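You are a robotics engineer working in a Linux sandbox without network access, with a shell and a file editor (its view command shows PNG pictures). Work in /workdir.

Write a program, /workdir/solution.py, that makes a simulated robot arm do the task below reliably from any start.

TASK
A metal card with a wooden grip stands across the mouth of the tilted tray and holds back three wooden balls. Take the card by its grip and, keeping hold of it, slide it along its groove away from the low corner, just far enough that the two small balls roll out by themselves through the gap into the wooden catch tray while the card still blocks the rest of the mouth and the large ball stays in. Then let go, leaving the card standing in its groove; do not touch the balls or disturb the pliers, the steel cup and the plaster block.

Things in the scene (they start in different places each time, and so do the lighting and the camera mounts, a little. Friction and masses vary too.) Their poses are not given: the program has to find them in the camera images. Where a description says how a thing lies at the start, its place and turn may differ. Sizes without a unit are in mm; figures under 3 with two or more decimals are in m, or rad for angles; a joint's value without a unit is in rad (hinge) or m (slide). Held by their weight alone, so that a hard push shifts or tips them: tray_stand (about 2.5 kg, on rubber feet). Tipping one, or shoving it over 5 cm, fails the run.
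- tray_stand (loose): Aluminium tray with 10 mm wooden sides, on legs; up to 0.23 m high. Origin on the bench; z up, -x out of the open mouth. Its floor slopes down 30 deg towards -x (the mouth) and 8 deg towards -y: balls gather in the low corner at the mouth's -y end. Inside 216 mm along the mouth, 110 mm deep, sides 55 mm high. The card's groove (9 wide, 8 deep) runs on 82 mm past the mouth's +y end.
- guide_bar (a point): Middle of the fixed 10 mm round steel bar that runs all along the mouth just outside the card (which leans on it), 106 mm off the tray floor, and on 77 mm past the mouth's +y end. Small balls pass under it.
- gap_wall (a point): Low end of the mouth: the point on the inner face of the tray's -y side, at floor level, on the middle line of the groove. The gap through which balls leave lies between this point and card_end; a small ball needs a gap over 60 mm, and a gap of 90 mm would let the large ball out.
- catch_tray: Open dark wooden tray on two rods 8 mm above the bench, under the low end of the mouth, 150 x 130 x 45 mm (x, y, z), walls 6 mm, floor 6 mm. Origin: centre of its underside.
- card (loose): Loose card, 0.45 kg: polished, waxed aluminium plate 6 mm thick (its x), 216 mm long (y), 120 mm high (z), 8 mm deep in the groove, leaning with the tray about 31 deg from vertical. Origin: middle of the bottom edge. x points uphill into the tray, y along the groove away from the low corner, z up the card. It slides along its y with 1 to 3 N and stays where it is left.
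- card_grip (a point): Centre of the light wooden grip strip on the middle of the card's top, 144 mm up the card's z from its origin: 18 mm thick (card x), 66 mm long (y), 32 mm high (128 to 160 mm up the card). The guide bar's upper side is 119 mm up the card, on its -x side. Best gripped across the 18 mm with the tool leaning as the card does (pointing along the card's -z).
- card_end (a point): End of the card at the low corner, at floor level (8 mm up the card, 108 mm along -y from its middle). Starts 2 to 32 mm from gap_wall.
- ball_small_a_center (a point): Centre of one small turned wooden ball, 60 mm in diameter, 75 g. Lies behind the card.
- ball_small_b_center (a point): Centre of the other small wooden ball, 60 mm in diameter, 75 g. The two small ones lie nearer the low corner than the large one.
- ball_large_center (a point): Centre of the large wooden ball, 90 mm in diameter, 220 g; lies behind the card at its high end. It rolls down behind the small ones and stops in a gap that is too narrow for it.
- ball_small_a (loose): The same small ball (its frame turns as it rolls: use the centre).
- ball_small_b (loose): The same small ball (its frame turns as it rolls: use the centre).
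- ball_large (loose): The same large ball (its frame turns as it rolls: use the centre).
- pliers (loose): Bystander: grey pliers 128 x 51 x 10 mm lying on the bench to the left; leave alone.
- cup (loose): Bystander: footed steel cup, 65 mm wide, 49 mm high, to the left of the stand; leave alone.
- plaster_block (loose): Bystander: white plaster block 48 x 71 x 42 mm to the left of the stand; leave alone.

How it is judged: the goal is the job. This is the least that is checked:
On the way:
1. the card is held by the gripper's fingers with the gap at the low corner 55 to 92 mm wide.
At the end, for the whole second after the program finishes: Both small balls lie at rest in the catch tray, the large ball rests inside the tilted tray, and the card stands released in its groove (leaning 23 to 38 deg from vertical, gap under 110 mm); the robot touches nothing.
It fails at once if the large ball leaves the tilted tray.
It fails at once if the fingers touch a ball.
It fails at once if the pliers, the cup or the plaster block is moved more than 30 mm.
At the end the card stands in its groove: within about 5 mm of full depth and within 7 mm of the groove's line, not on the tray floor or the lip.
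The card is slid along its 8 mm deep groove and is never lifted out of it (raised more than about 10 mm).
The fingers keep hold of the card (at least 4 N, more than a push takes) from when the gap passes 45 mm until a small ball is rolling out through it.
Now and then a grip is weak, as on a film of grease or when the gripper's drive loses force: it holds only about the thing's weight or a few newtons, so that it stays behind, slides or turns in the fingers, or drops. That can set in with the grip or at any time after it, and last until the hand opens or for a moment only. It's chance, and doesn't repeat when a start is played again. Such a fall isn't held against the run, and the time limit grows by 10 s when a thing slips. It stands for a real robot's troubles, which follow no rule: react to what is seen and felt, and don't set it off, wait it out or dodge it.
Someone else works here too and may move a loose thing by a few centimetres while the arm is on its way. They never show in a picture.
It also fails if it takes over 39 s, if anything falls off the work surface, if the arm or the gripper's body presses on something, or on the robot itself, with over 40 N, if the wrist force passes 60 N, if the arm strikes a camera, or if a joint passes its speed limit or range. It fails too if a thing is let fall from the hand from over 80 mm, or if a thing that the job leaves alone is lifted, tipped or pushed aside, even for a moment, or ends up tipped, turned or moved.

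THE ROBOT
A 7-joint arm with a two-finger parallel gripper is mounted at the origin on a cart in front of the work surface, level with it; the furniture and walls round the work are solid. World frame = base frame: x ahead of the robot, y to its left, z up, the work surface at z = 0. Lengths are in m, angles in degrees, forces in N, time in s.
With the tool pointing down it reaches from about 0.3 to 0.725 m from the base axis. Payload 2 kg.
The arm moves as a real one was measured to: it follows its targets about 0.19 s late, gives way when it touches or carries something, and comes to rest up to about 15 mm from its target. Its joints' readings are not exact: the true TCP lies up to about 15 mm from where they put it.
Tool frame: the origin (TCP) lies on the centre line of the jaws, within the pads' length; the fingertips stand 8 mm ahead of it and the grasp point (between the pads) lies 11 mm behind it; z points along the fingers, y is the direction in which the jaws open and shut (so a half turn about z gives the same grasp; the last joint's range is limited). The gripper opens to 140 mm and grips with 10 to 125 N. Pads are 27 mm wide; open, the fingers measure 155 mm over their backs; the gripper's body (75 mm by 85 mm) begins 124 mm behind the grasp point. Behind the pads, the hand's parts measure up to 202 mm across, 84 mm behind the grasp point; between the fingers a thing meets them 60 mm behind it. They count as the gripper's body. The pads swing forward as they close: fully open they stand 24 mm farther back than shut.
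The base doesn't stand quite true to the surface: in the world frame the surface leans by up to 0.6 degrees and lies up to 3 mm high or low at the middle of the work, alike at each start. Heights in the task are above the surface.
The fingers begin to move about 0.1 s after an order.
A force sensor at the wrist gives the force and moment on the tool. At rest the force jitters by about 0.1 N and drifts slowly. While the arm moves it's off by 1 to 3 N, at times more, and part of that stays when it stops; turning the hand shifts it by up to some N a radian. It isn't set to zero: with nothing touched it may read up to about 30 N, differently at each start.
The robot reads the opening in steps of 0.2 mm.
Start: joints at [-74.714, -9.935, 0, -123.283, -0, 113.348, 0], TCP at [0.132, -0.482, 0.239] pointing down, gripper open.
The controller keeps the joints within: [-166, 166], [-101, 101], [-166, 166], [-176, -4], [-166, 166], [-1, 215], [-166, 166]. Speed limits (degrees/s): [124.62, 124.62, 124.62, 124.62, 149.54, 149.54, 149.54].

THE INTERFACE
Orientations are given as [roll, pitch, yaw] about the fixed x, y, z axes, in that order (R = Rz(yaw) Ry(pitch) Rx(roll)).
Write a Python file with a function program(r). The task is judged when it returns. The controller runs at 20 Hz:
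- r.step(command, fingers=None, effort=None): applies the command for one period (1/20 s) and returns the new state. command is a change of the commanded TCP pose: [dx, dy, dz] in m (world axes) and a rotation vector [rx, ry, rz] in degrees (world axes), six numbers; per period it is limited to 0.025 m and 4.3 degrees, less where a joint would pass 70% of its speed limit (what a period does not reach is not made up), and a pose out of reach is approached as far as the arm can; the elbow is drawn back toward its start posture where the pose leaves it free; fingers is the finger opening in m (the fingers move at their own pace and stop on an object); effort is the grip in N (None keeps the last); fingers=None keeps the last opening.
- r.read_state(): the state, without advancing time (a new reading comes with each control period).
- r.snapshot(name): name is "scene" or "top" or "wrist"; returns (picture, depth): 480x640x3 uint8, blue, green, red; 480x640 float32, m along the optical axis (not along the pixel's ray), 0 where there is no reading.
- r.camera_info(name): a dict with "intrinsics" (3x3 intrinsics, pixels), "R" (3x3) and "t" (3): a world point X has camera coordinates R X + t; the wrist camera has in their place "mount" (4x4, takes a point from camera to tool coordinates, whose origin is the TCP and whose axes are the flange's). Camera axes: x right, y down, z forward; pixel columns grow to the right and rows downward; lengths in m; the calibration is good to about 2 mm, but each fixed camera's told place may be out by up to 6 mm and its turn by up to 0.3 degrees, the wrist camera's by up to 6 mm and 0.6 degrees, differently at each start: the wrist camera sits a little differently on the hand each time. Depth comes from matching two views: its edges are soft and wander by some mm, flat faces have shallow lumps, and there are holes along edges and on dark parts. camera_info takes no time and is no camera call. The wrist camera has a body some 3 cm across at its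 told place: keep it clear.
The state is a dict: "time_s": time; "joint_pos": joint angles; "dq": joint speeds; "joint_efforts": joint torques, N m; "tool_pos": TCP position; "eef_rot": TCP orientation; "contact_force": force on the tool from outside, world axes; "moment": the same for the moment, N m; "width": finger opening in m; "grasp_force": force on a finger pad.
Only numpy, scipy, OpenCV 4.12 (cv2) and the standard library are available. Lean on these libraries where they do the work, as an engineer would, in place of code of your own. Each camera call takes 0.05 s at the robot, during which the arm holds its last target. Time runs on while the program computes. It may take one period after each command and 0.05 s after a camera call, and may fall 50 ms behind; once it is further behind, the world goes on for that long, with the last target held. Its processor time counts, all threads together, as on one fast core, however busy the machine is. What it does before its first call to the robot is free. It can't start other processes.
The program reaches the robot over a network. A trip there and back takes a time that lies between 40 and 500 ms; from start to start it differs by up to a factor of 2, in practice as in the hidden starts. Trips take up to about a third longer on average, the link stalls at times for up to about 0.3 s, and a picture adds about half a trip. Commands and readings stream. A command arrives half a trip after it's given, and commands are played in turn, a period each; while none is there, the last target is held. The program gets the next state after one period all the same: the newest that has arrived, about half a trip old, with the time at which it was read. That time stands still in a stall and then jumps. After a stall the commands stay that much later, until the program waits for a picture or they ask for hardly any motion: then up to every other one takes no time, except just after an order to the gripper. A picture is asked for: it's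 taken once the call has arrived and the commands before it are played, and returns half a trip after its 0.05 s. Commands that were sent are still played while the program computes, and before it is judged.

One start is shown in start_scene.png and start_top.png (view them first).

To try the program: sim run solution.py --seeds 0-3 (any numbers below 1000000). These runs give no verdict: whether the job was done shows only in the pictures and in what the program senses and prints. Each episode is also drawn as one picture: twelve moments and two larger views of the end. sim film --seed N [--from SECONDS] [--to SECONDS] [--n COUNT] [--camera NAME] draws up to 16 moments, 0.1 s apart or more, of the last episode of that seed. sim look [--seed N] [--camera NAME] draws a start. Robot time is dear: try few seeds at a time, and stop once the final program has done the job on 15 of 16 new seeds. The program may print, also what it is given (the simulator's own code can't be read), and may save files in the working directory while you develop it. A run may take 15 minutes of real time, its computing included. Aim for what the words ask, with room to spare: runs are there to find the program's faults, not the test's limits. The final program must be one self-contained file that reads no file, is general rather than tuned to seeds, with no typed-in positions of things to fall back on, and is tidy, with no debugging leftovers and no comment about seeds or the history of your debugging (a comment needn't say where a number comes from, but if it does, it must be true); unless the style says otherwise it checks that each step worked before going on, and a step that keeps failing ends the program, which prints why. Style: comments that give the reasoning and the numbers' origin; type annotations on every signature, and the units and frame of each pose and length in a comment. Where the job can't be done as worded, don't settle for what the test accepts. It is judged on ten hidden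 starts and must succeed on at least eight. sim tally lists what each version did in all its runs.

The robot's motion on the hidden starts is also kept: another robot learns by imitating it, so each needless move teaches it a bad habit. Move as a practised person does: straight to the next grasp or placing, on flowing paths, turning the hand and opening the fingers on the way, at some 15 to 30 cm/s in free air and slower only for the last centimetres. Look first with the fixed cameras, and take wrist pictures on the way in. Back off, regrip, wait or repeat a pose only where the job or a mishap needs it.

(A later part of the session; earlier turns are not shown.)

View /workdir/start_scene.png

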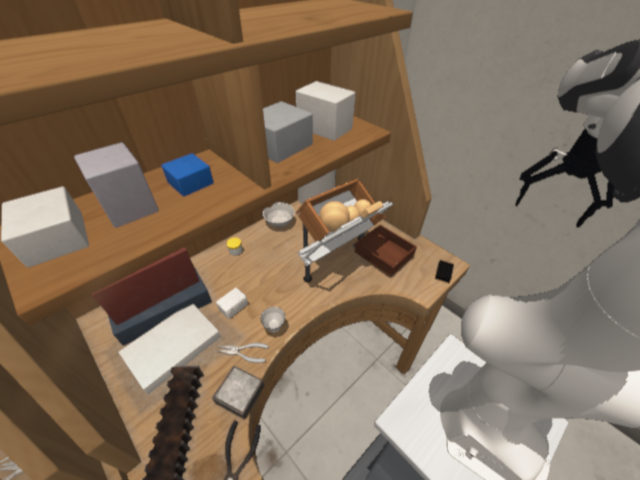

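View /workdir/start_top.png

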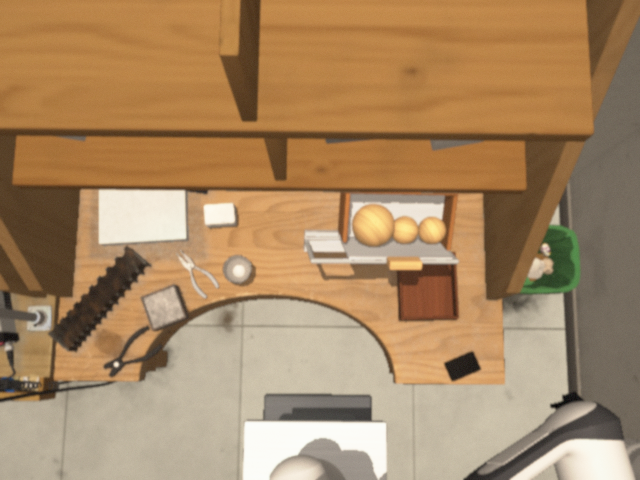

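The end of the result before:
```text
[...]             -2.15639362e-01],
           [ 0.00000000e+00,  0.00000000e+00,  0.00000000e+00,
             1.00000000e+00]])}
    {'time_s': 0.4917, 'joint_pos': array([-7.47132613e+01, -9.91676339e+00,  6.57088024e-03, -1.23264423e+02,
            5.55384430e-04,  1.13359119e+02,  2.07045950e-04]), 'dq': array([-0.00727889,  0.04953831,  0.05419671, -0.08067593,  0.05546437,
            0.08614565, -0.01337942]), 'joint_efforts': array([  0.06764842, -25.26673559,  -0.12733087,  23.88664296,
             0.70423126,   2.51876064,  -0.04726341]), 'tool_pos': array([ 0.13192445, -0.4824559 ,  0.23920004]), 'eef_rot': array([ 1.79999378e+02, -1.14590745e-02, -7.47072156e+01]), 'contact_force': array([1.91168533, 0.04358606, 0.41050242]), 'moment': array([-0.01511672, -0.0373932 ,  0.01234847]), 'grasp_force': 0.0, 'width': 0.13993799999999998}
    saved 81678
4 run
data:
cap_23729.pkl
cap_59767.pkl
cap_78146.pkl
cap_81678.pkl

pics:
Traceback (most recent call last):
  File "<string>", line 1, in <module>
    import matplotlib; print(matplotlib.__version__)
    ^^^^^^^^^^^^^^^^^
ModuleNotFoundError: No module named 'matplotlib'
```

```bash
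cd /workdir; mv data/cap_23729.pkl data/c0.pkl; mv data/cap_59767.pkl data/c1.pkl; mv data/cap_78146.pkl data/c2.pkl; mv data/cap_81678.pkl data/c3.pkl
cat > lib.py <<'E'
import numpy as np, cv2, pickle
def cloud(depth,K,R,t):
    v,u=np.mgrid[:480,:640]
    P=np.stack([(u-K[0,2])/K[0,0]*depth,(v-K[1,2])/K[1,1]*depth,depth],-1)
    return (P-t)@R
E
cat > v1.py <<'E'
from lib import *
rows=[]
for s in range(4):
    d=pickle.load(open(f'data/c{s}.pkl','rb'))
    im,dp=d['top'];i=d['top_i'];W=cloud(dp,i['intrinsics'],i['R'],i['t'])
    print(-i['R'].T@i['t'], -d['scene_i']['R'].T@d['scene_i']['t'])
    h=cv2.applyColorMap(np.clip(W[...,2]/0.3*255,0,255).astype(np.uint8),cv2.COLORMAP_TURBO);h[dp==0]=0
    rows.append(np.hstack([cv2.resize(a[170:330,260:520],None,fx=3,fy=3,interpolation=cv2.INTER_NEAREST) for a in (im,h)]))
cv2.imwrite('pics/a.png',np.vstack(rows))
# height map
d=pickle.load(open(f'data/c0.pkl','rb'))
out=[]
for n in('top','scene'):
    im,dp=d[n];i=d[n+'_i'];W=cloud(dp,i['intrinsics'],i['R'],i['t'])
    P=W[dp>0];C=im[dp>0]
    A=np.zeros((800,800,3),np.uint8);m=(P[:,1]<0)&(P[:,1]>-0.55)
    x=(P[m,0]*700).astype(int);z=(700-P[m,2]*700).astype(int);k=(x>=0)&(x<800)&(z>=0)&(z<800);A[z[k],x[k]]=C[m][k]
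    for g in range(0,800,70):A[g,:]=A[g,:]//2+40;A[:,g]=A[:,g]//2+40
    out.append(A)
cv2.imwrite('pics/b.png',np.hstack(out))
E
python3 v1.py; ls pics
```

View /workdir/pics/a.png

View /workdir/pics/b.png

```text
[0.29363472 0.0067819  1.48298073] [0.07855086 0.38339558 0.75083891]
[ 0.29338302 -0.00387931  1.47842901] [0.09473852 0.40176299 0.75352756]
[ 0.27983352 -0.01159178  1.50733274] [0.0739391  0.38303963 0.75945761]
[ 0.29505211 -0.01198452  1.5021528 ] [0.08351849 0.39468798 0.76373834]
a.png
b.png
```

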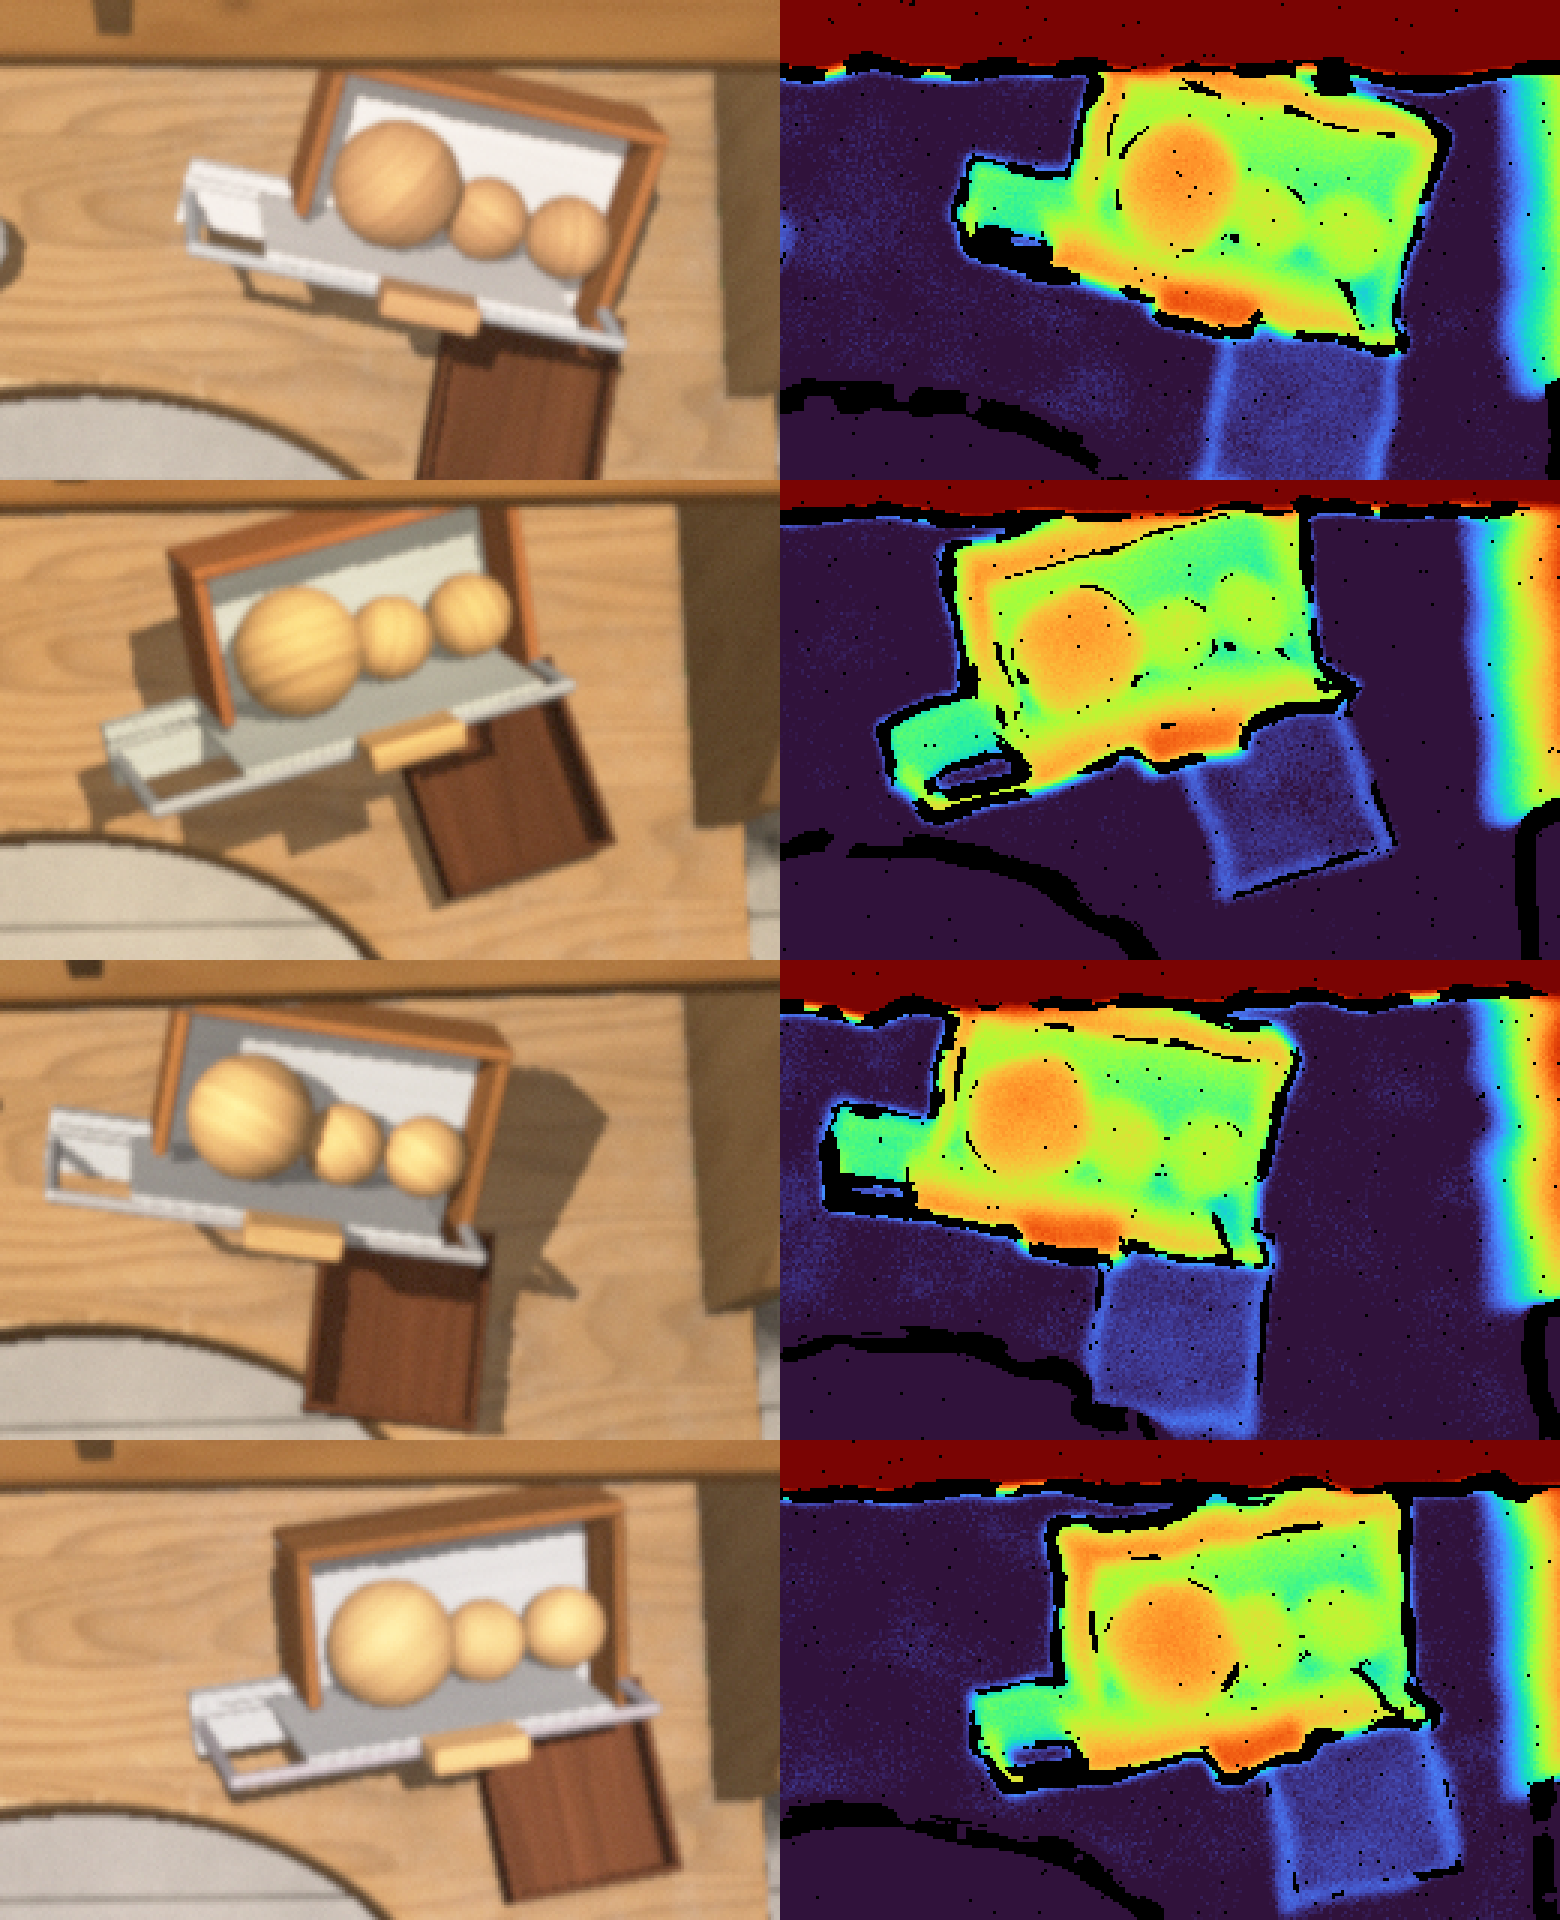

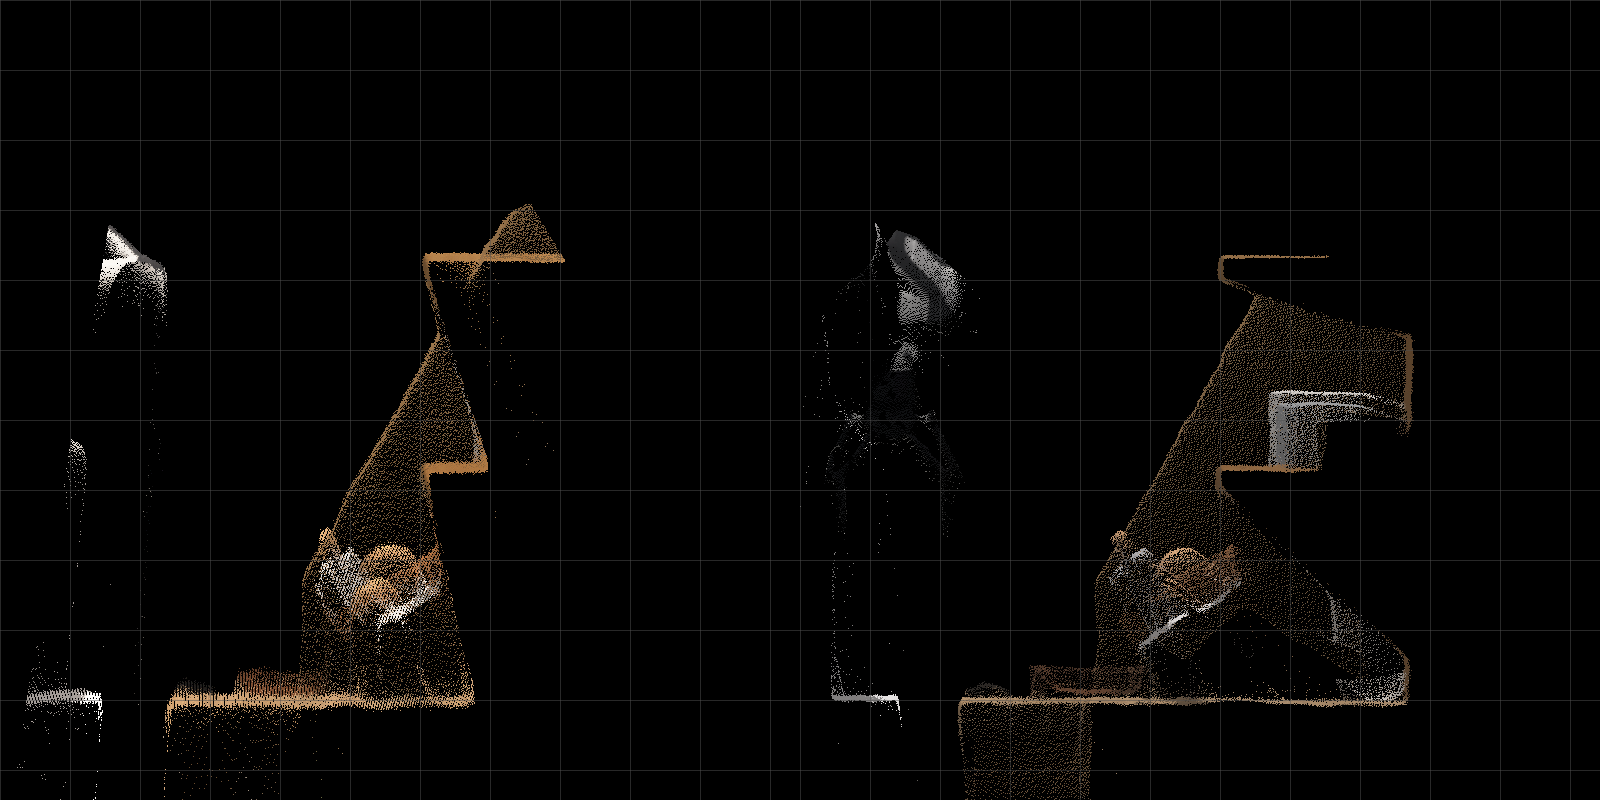

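```bash
cd /workdir; cat > cap2.py <<'E'
import numpy as np, pickle, cv2
from scipy.spatial.transform import Rotation as Rot
def cloud(depth,K,R,t):
    v,u=np.mgrid[:480,:640]
    P=np.stack([(u-K[0,2])/K[0,0]*depth,(v-K[1,2])/K[1,1]*depth,depth],-1)
    return (P-t)@R
def coarse(im,dp,i):
    W=cloud(dp,i['intrinsics'],i['R'],i['t'])
    hsv=cv2.cvtColor(im,cv2.COLOR_BGR2HSV)
    m=(dp>0)&(W[...,2]>0.222)&(W[...,2]<0.27)&(W[...,0]<0.54)&(W[...,0]>0.3)&(abs(W[...,1])<0.38)&(hsv[...,1]>70)
    n,l,st,_=cv2.connectedComponentsWithStats(m.astype(np.uint8))
    k=1+np.argmax(st[1:,4]);P=W[l==k];c=P.mean(0)
    a=np.linalg.svd(P[:,:2]-c[:2],full_matrices=False)[2][0];a*=np.sign(a[1])
    return c,np.arctan2(-a[0],a[1])
def program(r):
    d={'w':[],'log':[]}
    d['top']=r.snapshot('top');d['top_i']=r.camera_info('top')
    c,yaw=coarse(*d['top'],d['top_i']);print(c,np.degrees(yaw))
    Rc=(Rot.from_euler('z',yaw)*Rot.from_euler('x',8,degrees=True)*Rot.from_euler('y',-30,degrees=True)).as_matrix()
    Rt=Rot.from_matrix(np.stack([-Rc[:,1],-Rc[:,0],-Rc[:,2]],1))
    s=r.read_state();cur=[s['tool_pos'].copy(),Rot.from_euler('xyz',s['eef_rot'],degrees=True)]
    def go(p,R,T,f=None,hold=12):
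        p0,R0=cur;n=int(T*20);rv=(R*R0.inv()).as_rotvec()
        for k in range(1,n+1+hold):
            u=min(k/n,1);u=u*u*(3-2*u)
            pn=p0+(p-p0)*u;Rn=Rot.from_rotvec(rv*u)*R0
            s=r.step(np.r_[pn-cur[0],(Rn*cur[1].inv()).as_rotvec(degrees=True)],fingers=f);cur[:]=pn,Rn
            d['log'].append((pn,Rn.as_quat(),s))
        print('err',np.round((s['tool_pos']-p)*1e3,1),np.round((Rot.from_euler('xyz',s['eef_rot'],degrees=True)*R.inv()).as_rotvec(degrees=True),2),np.round(s['joint_pos']),np.round(s['contact_force'],1))
        d['w'].append((r.snapshot('wrist'),r.read_state(),r.camera_info('wrist')))
    go(c+Rc@[-0.03,-0.10,0.10],Rt,2,0.07)
    go(c+Rc@[0,-0.03,0.08],Rt,1)
    go(c+Rc@[0,0,0.035],Rt,1,0.05)
    d['scene']=r.snapshot('scene');d['scene_i']=r.camera_info('scene');d['top2']=r.snapshot('top')
    go(c+Rc@[0,0.06,0.035],Rt,1,0.018)
    go(c+Rc@[-0.09,0.03,0.03],Rot.from_rotvec(Rc[:,1]*-0.25)*Rt,1.5,0.14)
    k=int(abs(d['top_i']['t'][0])*1e7)%100000
    pickle.dump(d,open(f'/workdir/data/w_{k}.pkl','wb'))
E
python3 - <<'E'
from cap2 import *
for s in range(4):
    d=pickle.load(open(f'data/c{s}.pkl','rb'));print(coarse(*d['top'],d['top_i']))
E
sim run cap2.py --seeds 0-1; ls data pics
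```

```text
(array([ 0.4676694 , -0.13640751,  0.23395953]), np.float64(-0.1904695056175164))
(array([ 0.46494483, -0.13951134,  0.22986054]), np.float64(0.18196174932558004))
(array([ 0.47160418, -0.06074462,  0.23194036]), np.float64(-0.12250261178731109))
(array([ 0.44598729, -0.18242908,  0.23316713]), np.float64(0.2997644983214218))
seed 0: ran (12.35 s)
  peaks (forces smoothed over 0.04 s; joint_speed as a share of its limit): {'wrist_N': 0.9, 'joint_speed': 0.72}
  printed:
    [ 0.4676694  -0.13640751  0.23395953] -10.913098797827015
    err [-1.2 -0.6 -4.5] [0.1  1.31 1.33] [ -53.  -43.    6. -153.   34.  124.   38.] [ 2.3  4.1 -7. ]
    err [ 2.6  2.3 -3.4] [0.73 0.61 1.14] [ -40.  -44.    7. -154.   31.  130.   53.] [ 2.6  3.9 -6.7]
    err [-1.1  3.6 -1.4] [0.47 0.45 0.98] [ -29.  -41.    5. -158.   28.  141.   60.] [ 2.6  4.1 -6.7]
    err [ 1.7  2.1 -5.2] [0.58 1.2  0.98] [ -21.  -42.    7. -158.   24.  142.   72.] [ 2.5  3.9 -6.4]
    err [10.8 -3.6 15.8] [ 1.3   5.49 -0.84] [ -72.  -95.   46. -175.   82.   98.   37.] [ 1.8  3.7 -5.8]
seed 1: ran (12.12 s)
  peaks (forces smoothed over 0.04 s; joint_speed as a share of its limit): {'wrist_N': 0.64, 'joint_speed': 0.23}
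  printed:
    [ 0.46494483 -0.13951134  0.22986054] 10.42564026917319
    err [-2.4 -2.3 -5.5] [-0.09  1.29  1.68] [ -53.  -23.    3. -136.   34.  116.   15.] [ 0.3 -4.  -1.9]
    err [ 1.4 -0.  -3.7] [0.31 0.66 1.38] [ -42.  -30.    2. -142.   34.  120.   25.] [ 0.4 -4.1 -1.5]
    err [ 1.9 -0.  -4.6] [0.3  0.78 1.32] [ -32.  -31.   -0. -148.   34.  129.   29.] [-0.1 -3.9 -1.6]
    err [ 2.6  2.2 -3.4] [0.68 0.61 1.14] [ -25.  -40.    0. -154.   32.  130.   38.] [ 0.6 -4.3 -1.7]
    err [-1.7 -5.1 -7.3] [-0.35  1.72 -0.18] [ -32.  -54.  -12. -175.   41.  137.   15.] [ 0.7 -3.6 -1.6]
seed 0 drawn, picture: /workdir/pics/film_6_0.png
seed 1 drawn, picture: /workdir/pics/film_6_1.png
2 run
data:
c0.pkl
c1.pkl
c2.pkl
c3.pkl
w_23729.pkl
w_59767.pkl

pics:
a.png
b.png
film_6_0.png
film_6_1.png
```

```bash
cd /workdir; mv data/w_23729.pkl data/w0.pkl; mv data/w_59767.pkl data/w1.pkl; cat > v2.py <<'E'
from lib import *
rows=[]
D=[pickle.load(open(f'data/w{s}.pkl','rb')) for s in (0,1)]
for k in range(5):
    (im,dp),s,i=D[1]['w'][k]
    h=cv2.applyColorMap(np.clip((dp-0.1)/0.45*255,0,255).astype(np.uint8),cv2.COLORMAP_TURBO);h[dp==0]=0
    rows.append(np.hstack([D[0]['w'][k][0][0],im,h]))
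cv2.imwrite('pics/a.png',np.vstack(rows))
E
python3 v2.py
```

View /workdir/pics/a.png

View /workdir/pics/film_6_0.png

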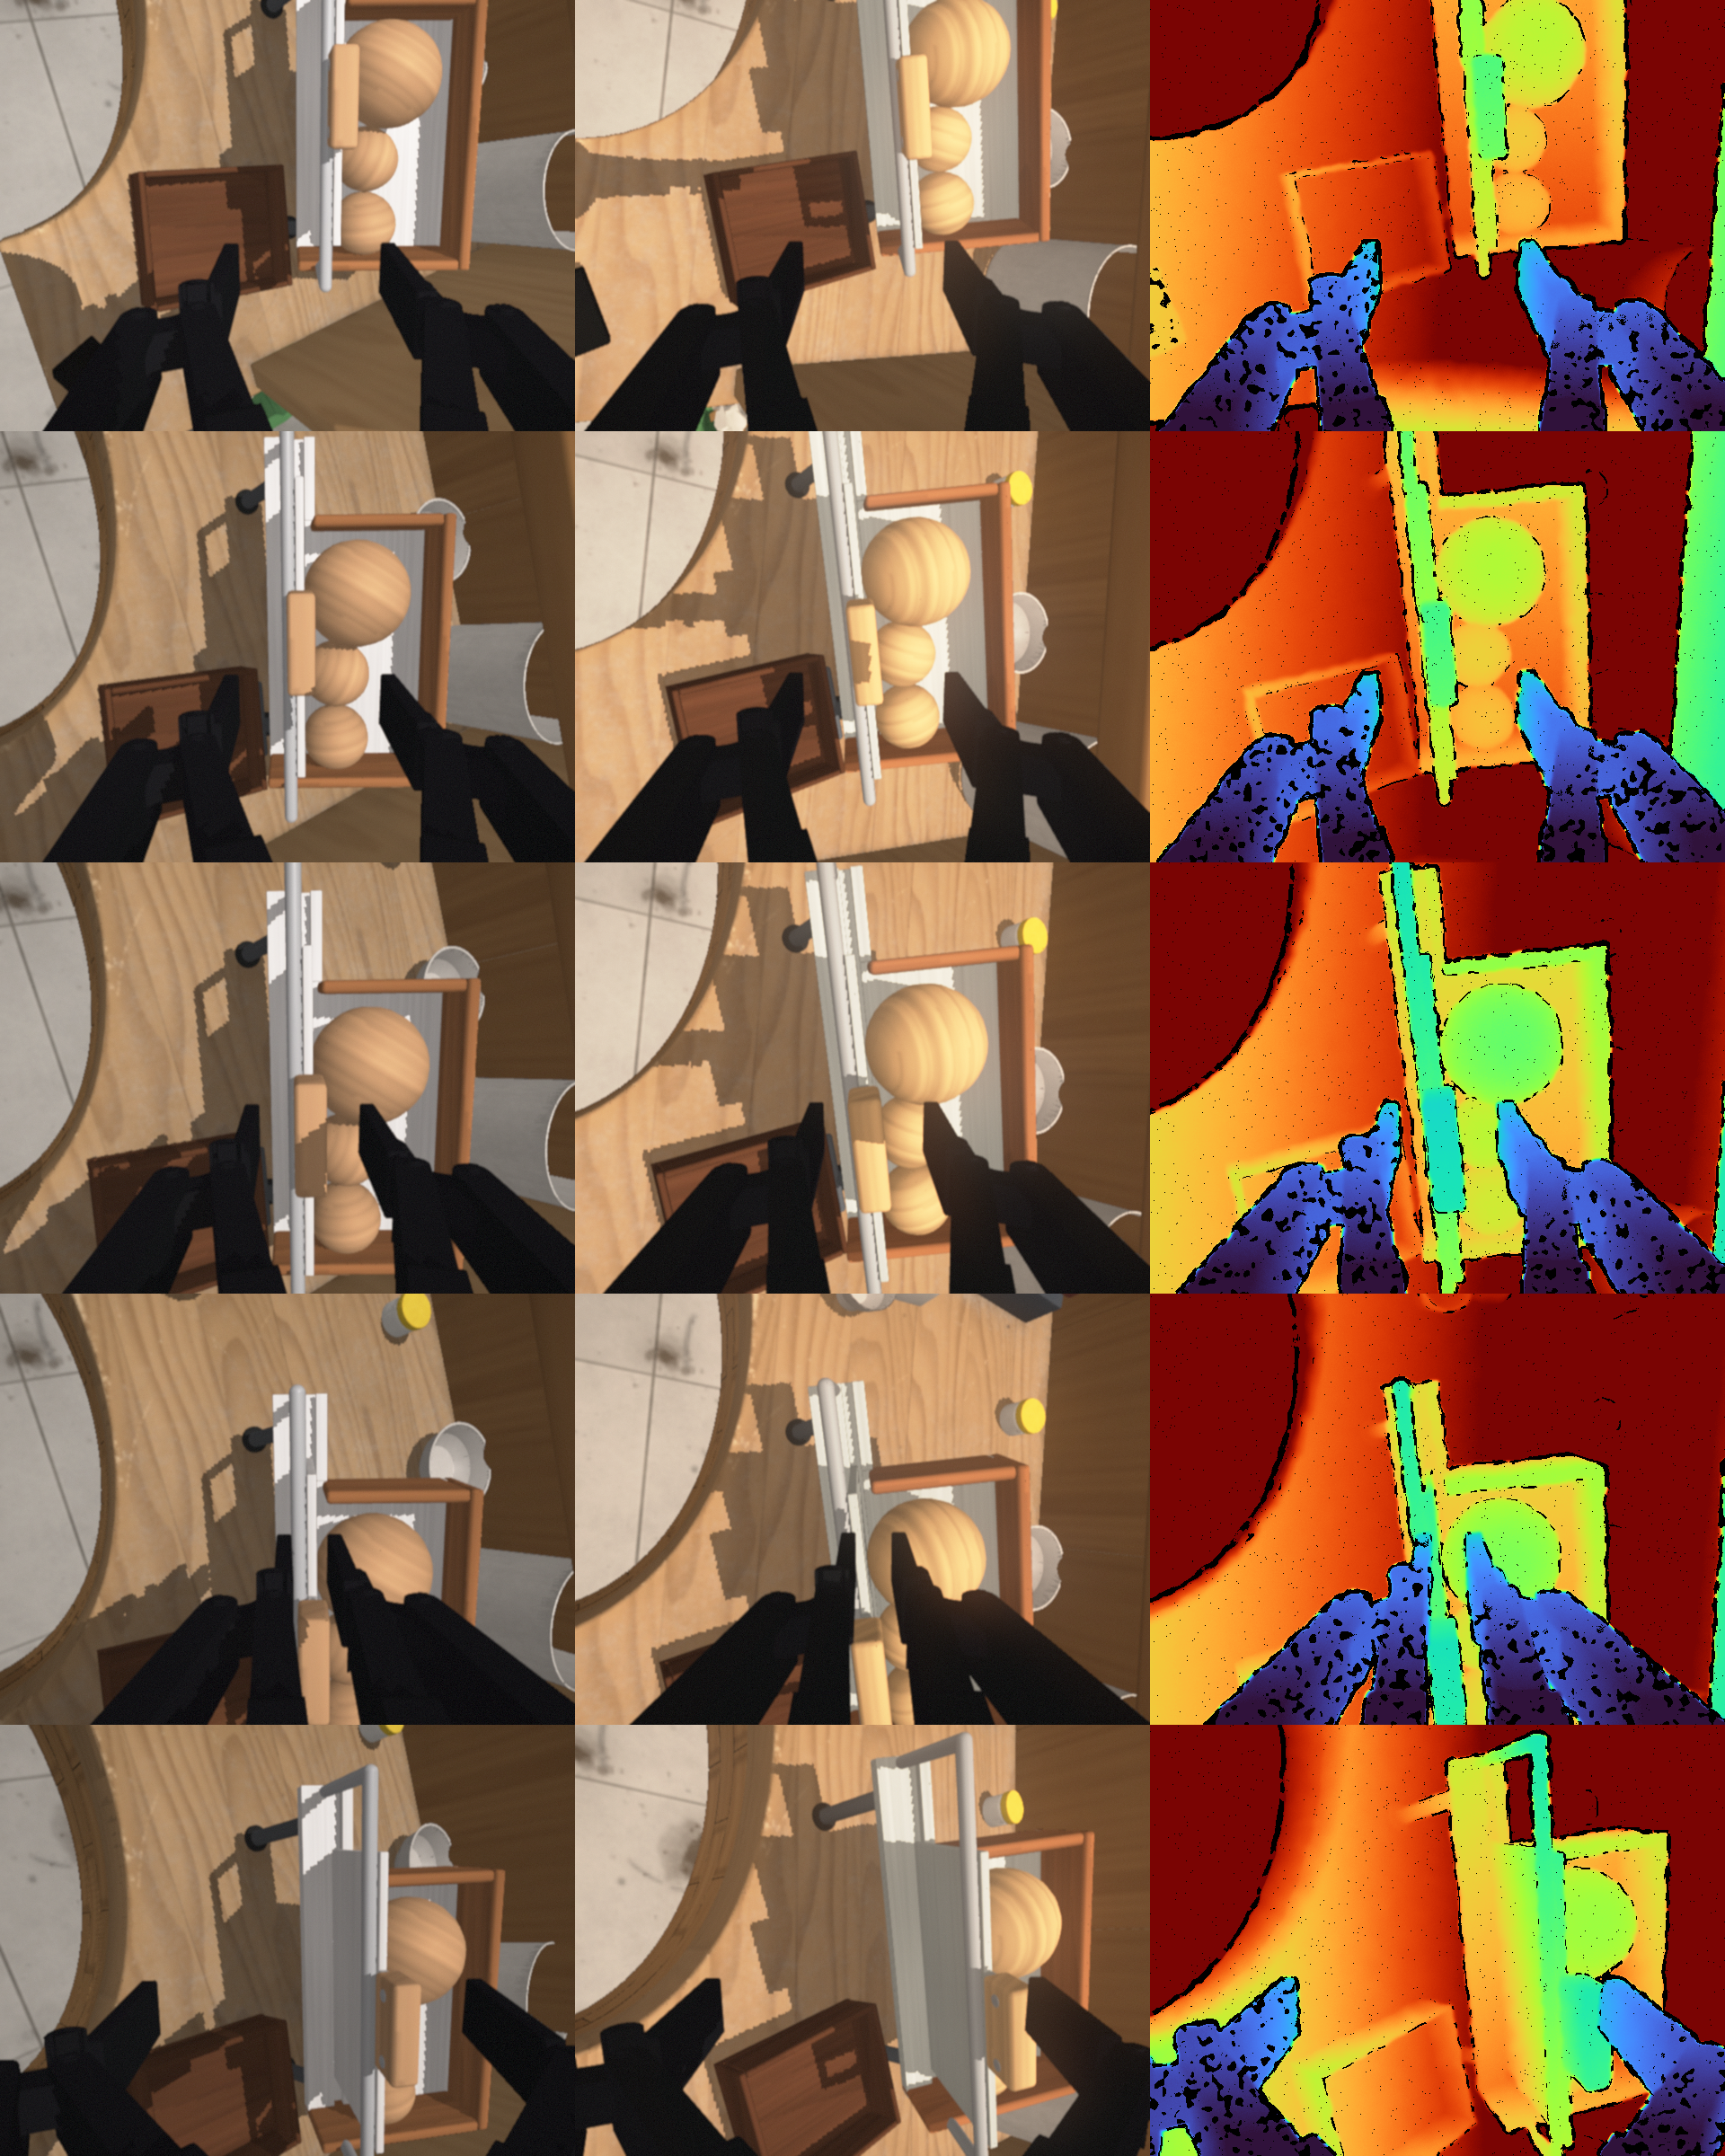

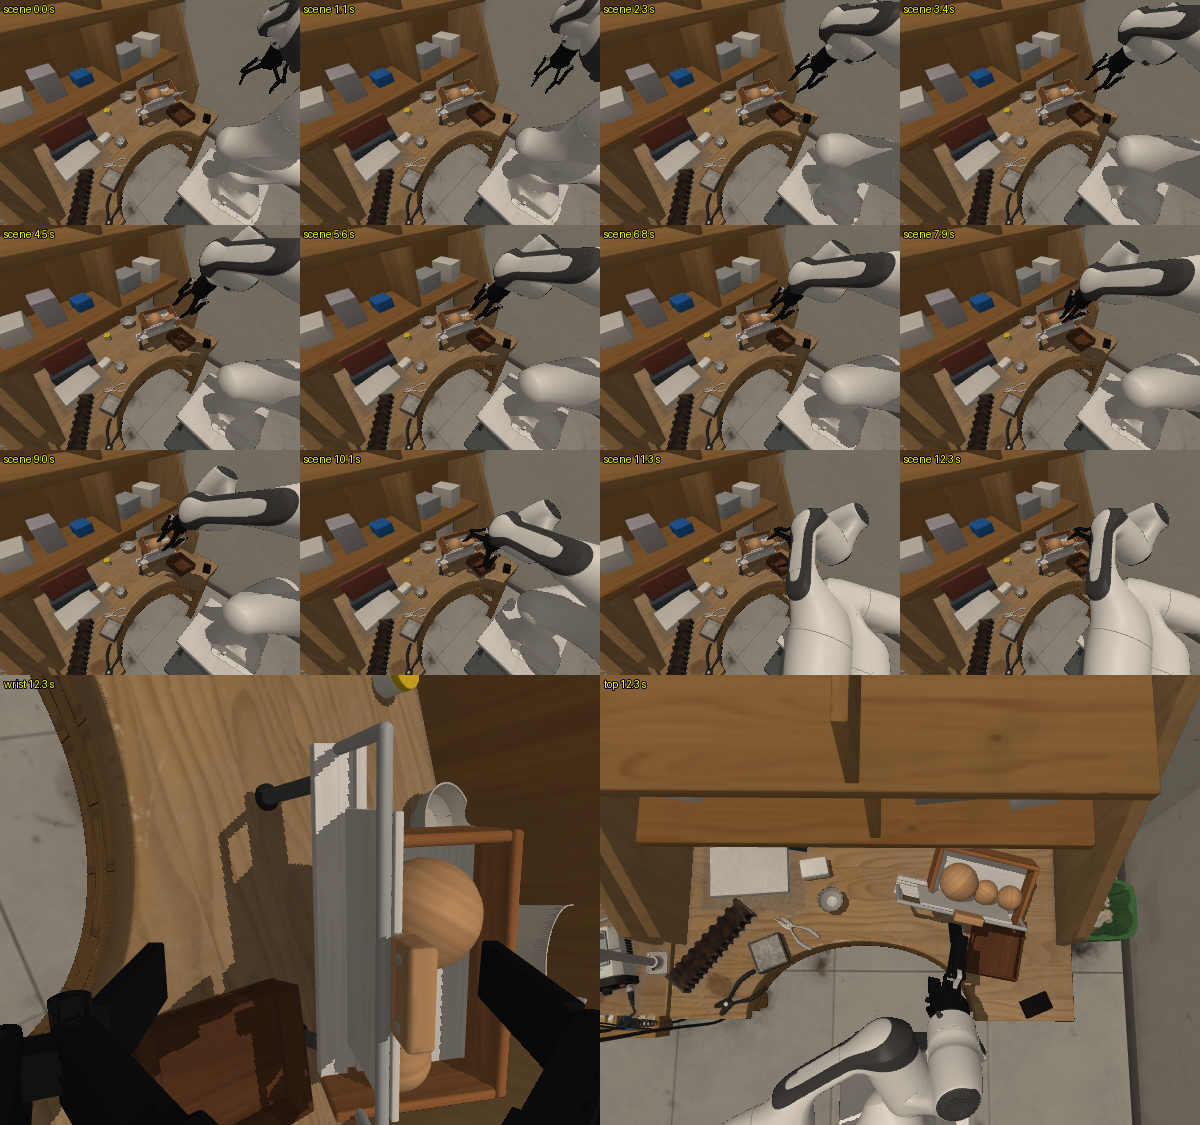

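```bash
cd /workdir; cat >> lib.py <<'E'
from scipy.spatial.transform import Rotation as Rot
def wcam(s,i):
    T=np.eye(4);T[:3,:3]=Rot.from_euler('xyz',s['eef_rot'],degrees=True).as_matrix();T[:3,3]=s['tool_pos']
    C=T@i['mount'];return i['intrinsics'],C[:3,:3].T,-C[:3,:3].T@C[:3,3]
E
cat > v3.py <<'E'
from lib import *
from cap2 import coarse
from scipy.optimize import least_squares
def box(P,lo,hi):
    lo=np.array(lo);hi=np.array(hi);q=abs(P-(lo+hi)/2)-(hi-lo)/2
    return np.linalg.norm(np.maximum(q,0),axis=1)+np.minimum(q.max(1),0)
def sdf(P,g,e):
    xb,xbar,xg,zg=e[:4]
    return np.min([box(P,[-25,-10,-12],[xb+10,226,0]),box(P,[-25,216,-12],[20,298,0]),box(P,[-25,-10,0],[xb+10,0,55]),box(P,[6,216,0],[xb+10,226,55]),box(P,[xb,-10,0],[xb+10,226,55]),
      box(P,[-4,g,-8],[2,g+216,112]),box(P,[xg-9,g+75,120],[xg+9,g+141,zg]),box(P,[xbar,-15,106],[xbar,290,106])-5,
      np.linalg.norm(P-[32,e[4],30],axis=1)-30,np.linalg.norm(P-[32,e[5],30],axis=1)-30,np.linalg.norm(P-[47,e[6],45],axis=1)-45],0)
allP=[];allC=[]
for s in (0,1):
    d=pickle.load(open(f'data/w{s}.pkl','rb'))
    c,yaw=coarse(*d['top'],d['top_i'])
    R0=Rot.from_euler('z',yaw+0.1*s)*Rot.from_euler('x',8,degrees=True)*Rot.from_euler('y',-30,degrees=True)
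    o=c*1e3-R0.apply([0,128,145])
    for k in range(5):
        (im,dp),st,i=d['w'][k];W=cloud(dp,*wcam(st,i))*1e3
        L=(W-o)@R0.as_matrix();m=(dp>0)&(im.max(2)>50)&(L[...,0]>-50)&(L[...,0]<150)&(L[...,1]>-50)&(L[...,1]<330)&(L[...,2]>-25)&(L[...,2]<170)
        gr=cv2.morphologyEx(dp,cv2.MORPH_GRADIENT,np.ones((5,5)))<0.012
        P=L[m&gr][::15]
        tf=lambda x,P:(P-x[:3])@Rot.from_rotvec(x[3:6]/100).as_matrix()
        x=np.r_[np.zeros(6),20,114,-9,-1,152,30,90,162]
        for f in(8,3,1): x=least_squares(lambda x:sdf(tf(x,P),x[6],x[7:]),x,loss='cauchy',f_scale=f).x
        R=R0*Rot.from_rotvec(x[3:6]/100)
        print(s,k,np.round(o+R0.apply(x[:3]),1),'ZXY',np.round(R.as_euler('ZXY',degrees=True),1),'ZYX',np.round(R.as_euler('ZYX',degrees=True),1),np.round(x[6:],1),np.median(abs(sdf(tf(x,P),x[6],x[7:]))).round(2))
        if s==0: allP.append(tf(x,L[m&gr]));allC.append(im[m&gr])
P=np.vstack(allP);C=np.vstack(allC)
def draw(a,b,c,oa,ob,w,h):
    A=np.zeros((h,w,3),np.uint8);o=np.argsort(P[:,c]*(1 if c==2 else -1));u=((P[o,a]+oa)*4).astype(int);v=h-1-((P[o,b]+ob)*4).astype(int)
    A[(h-1)%40::40]=50;A[:,::40]=50;A[h-1-ob*4]=(0,0,255);A[:,oa*4]=(0,0,255)
    k=(u>=0)&(u<w)&(v>=0)&(v<h);A[v[k],u[k]]=C[o][k];return A
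cv2.imwrite('pics/a.png',np.hstack([draw(0,1,2,50,50,800,1520),np.vstack([draw(0,2,1,50,20,800,760),np.zeros((760,800,3),np.uint8)]),draw(2,1,0,20,50,760,1520)]))
E
python3 v3.py
```

View /workdir/pics/a.png

```text
0 0 [ 505.4 -285.    92.2] ZXY [-10.5   6.4 -29. ] ZYX [-14.1 -28.8   7.3] [ 26.6 106.1  -9.1  -0.4 152.   29.6  89.7 161.8] 0.59
0 1 [ 507.8 -287.7   96.3] ZXY [-10.4   6.2 -29.2] ZYX [-13.8 -29.    7.1] [ 26.2 116.8  -9.1  -4.6 151.9  30.   90.1 162.1] 0.63
0 2 [ 511.9 -285.9   99.1] ZXY [-10.1   6.3 -29.4] ZYX [-13.6 -29.2   7.2] [  30.4  116.6   -9.2   -4.9  151.6   30.  -163.1  162.2] 0.56
0 3 [ 539.8 -119.3  109.8] ZXY [ 16.4  45.2 -39.8] ZYX [-14.1 -26.8  52.6] [ -32.2  123.8   24.8   -5.9  559.6  -83.7 -122.1   35.6] 2.51
0 4 [ 502.8 -270.8   90.9] ZXY [-11.1   6.7 -28.1] ZYX [-14.7 -27.8   7.6] [  19.6  117.2   -8.9   -1.2  151.9 -252.   115.2  152.2] 0.6
1 0 [ 552.6 -240.4   86.8] ZXY [ 17.2   6.6 -28.4] ZYX [ 13.7 -28.2   7.5] [ 1.10000e+01  1.16400e+02 -9.50000e+00  5.90000e+00  3.79936e+04
  2.13000e+01  8.13000e+01  1.53300e+02] 0.63
1 1 [ 558.8 -249.4   89.9] ZXY [ 17.2   6.6 -28.8] ZYX [ 13.6 -28.6   7.5] [ 12.9 106.6  -9.    0.5 151.8  29.9  90.1 162.1] 0.59
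1 2 [ 561.7 -247.9   92.4] ZXY [ 17.4   6.6 -28.9] ZYX [ 13.8 -28.7   7.5] [ 15.3 106.5  -9.   -4.5 151.6  30.2  90.1 162.1] 0.52
1 3 [ 580.5 -236.9   81.5] ZXY [ 20.5  10.9 -39.4] ZYX [ 11.7 -38.6  14. ] [4.26000e+01 1.06200e+02 5.70000e+00 8.00000e+00 1.35645e+05 1.28100e+02
 4.40000e+01 1.62300e+02] 1.45
1 4 [ 553.  -235.7   88.5] ZXY [ 17.3   6.5 -28.7] ZYX [ 13.8 -28.5   7.4] [ 13.  112.3  -3.7 -13.7 222.4  23.   88.3 152. ] 0.7
```

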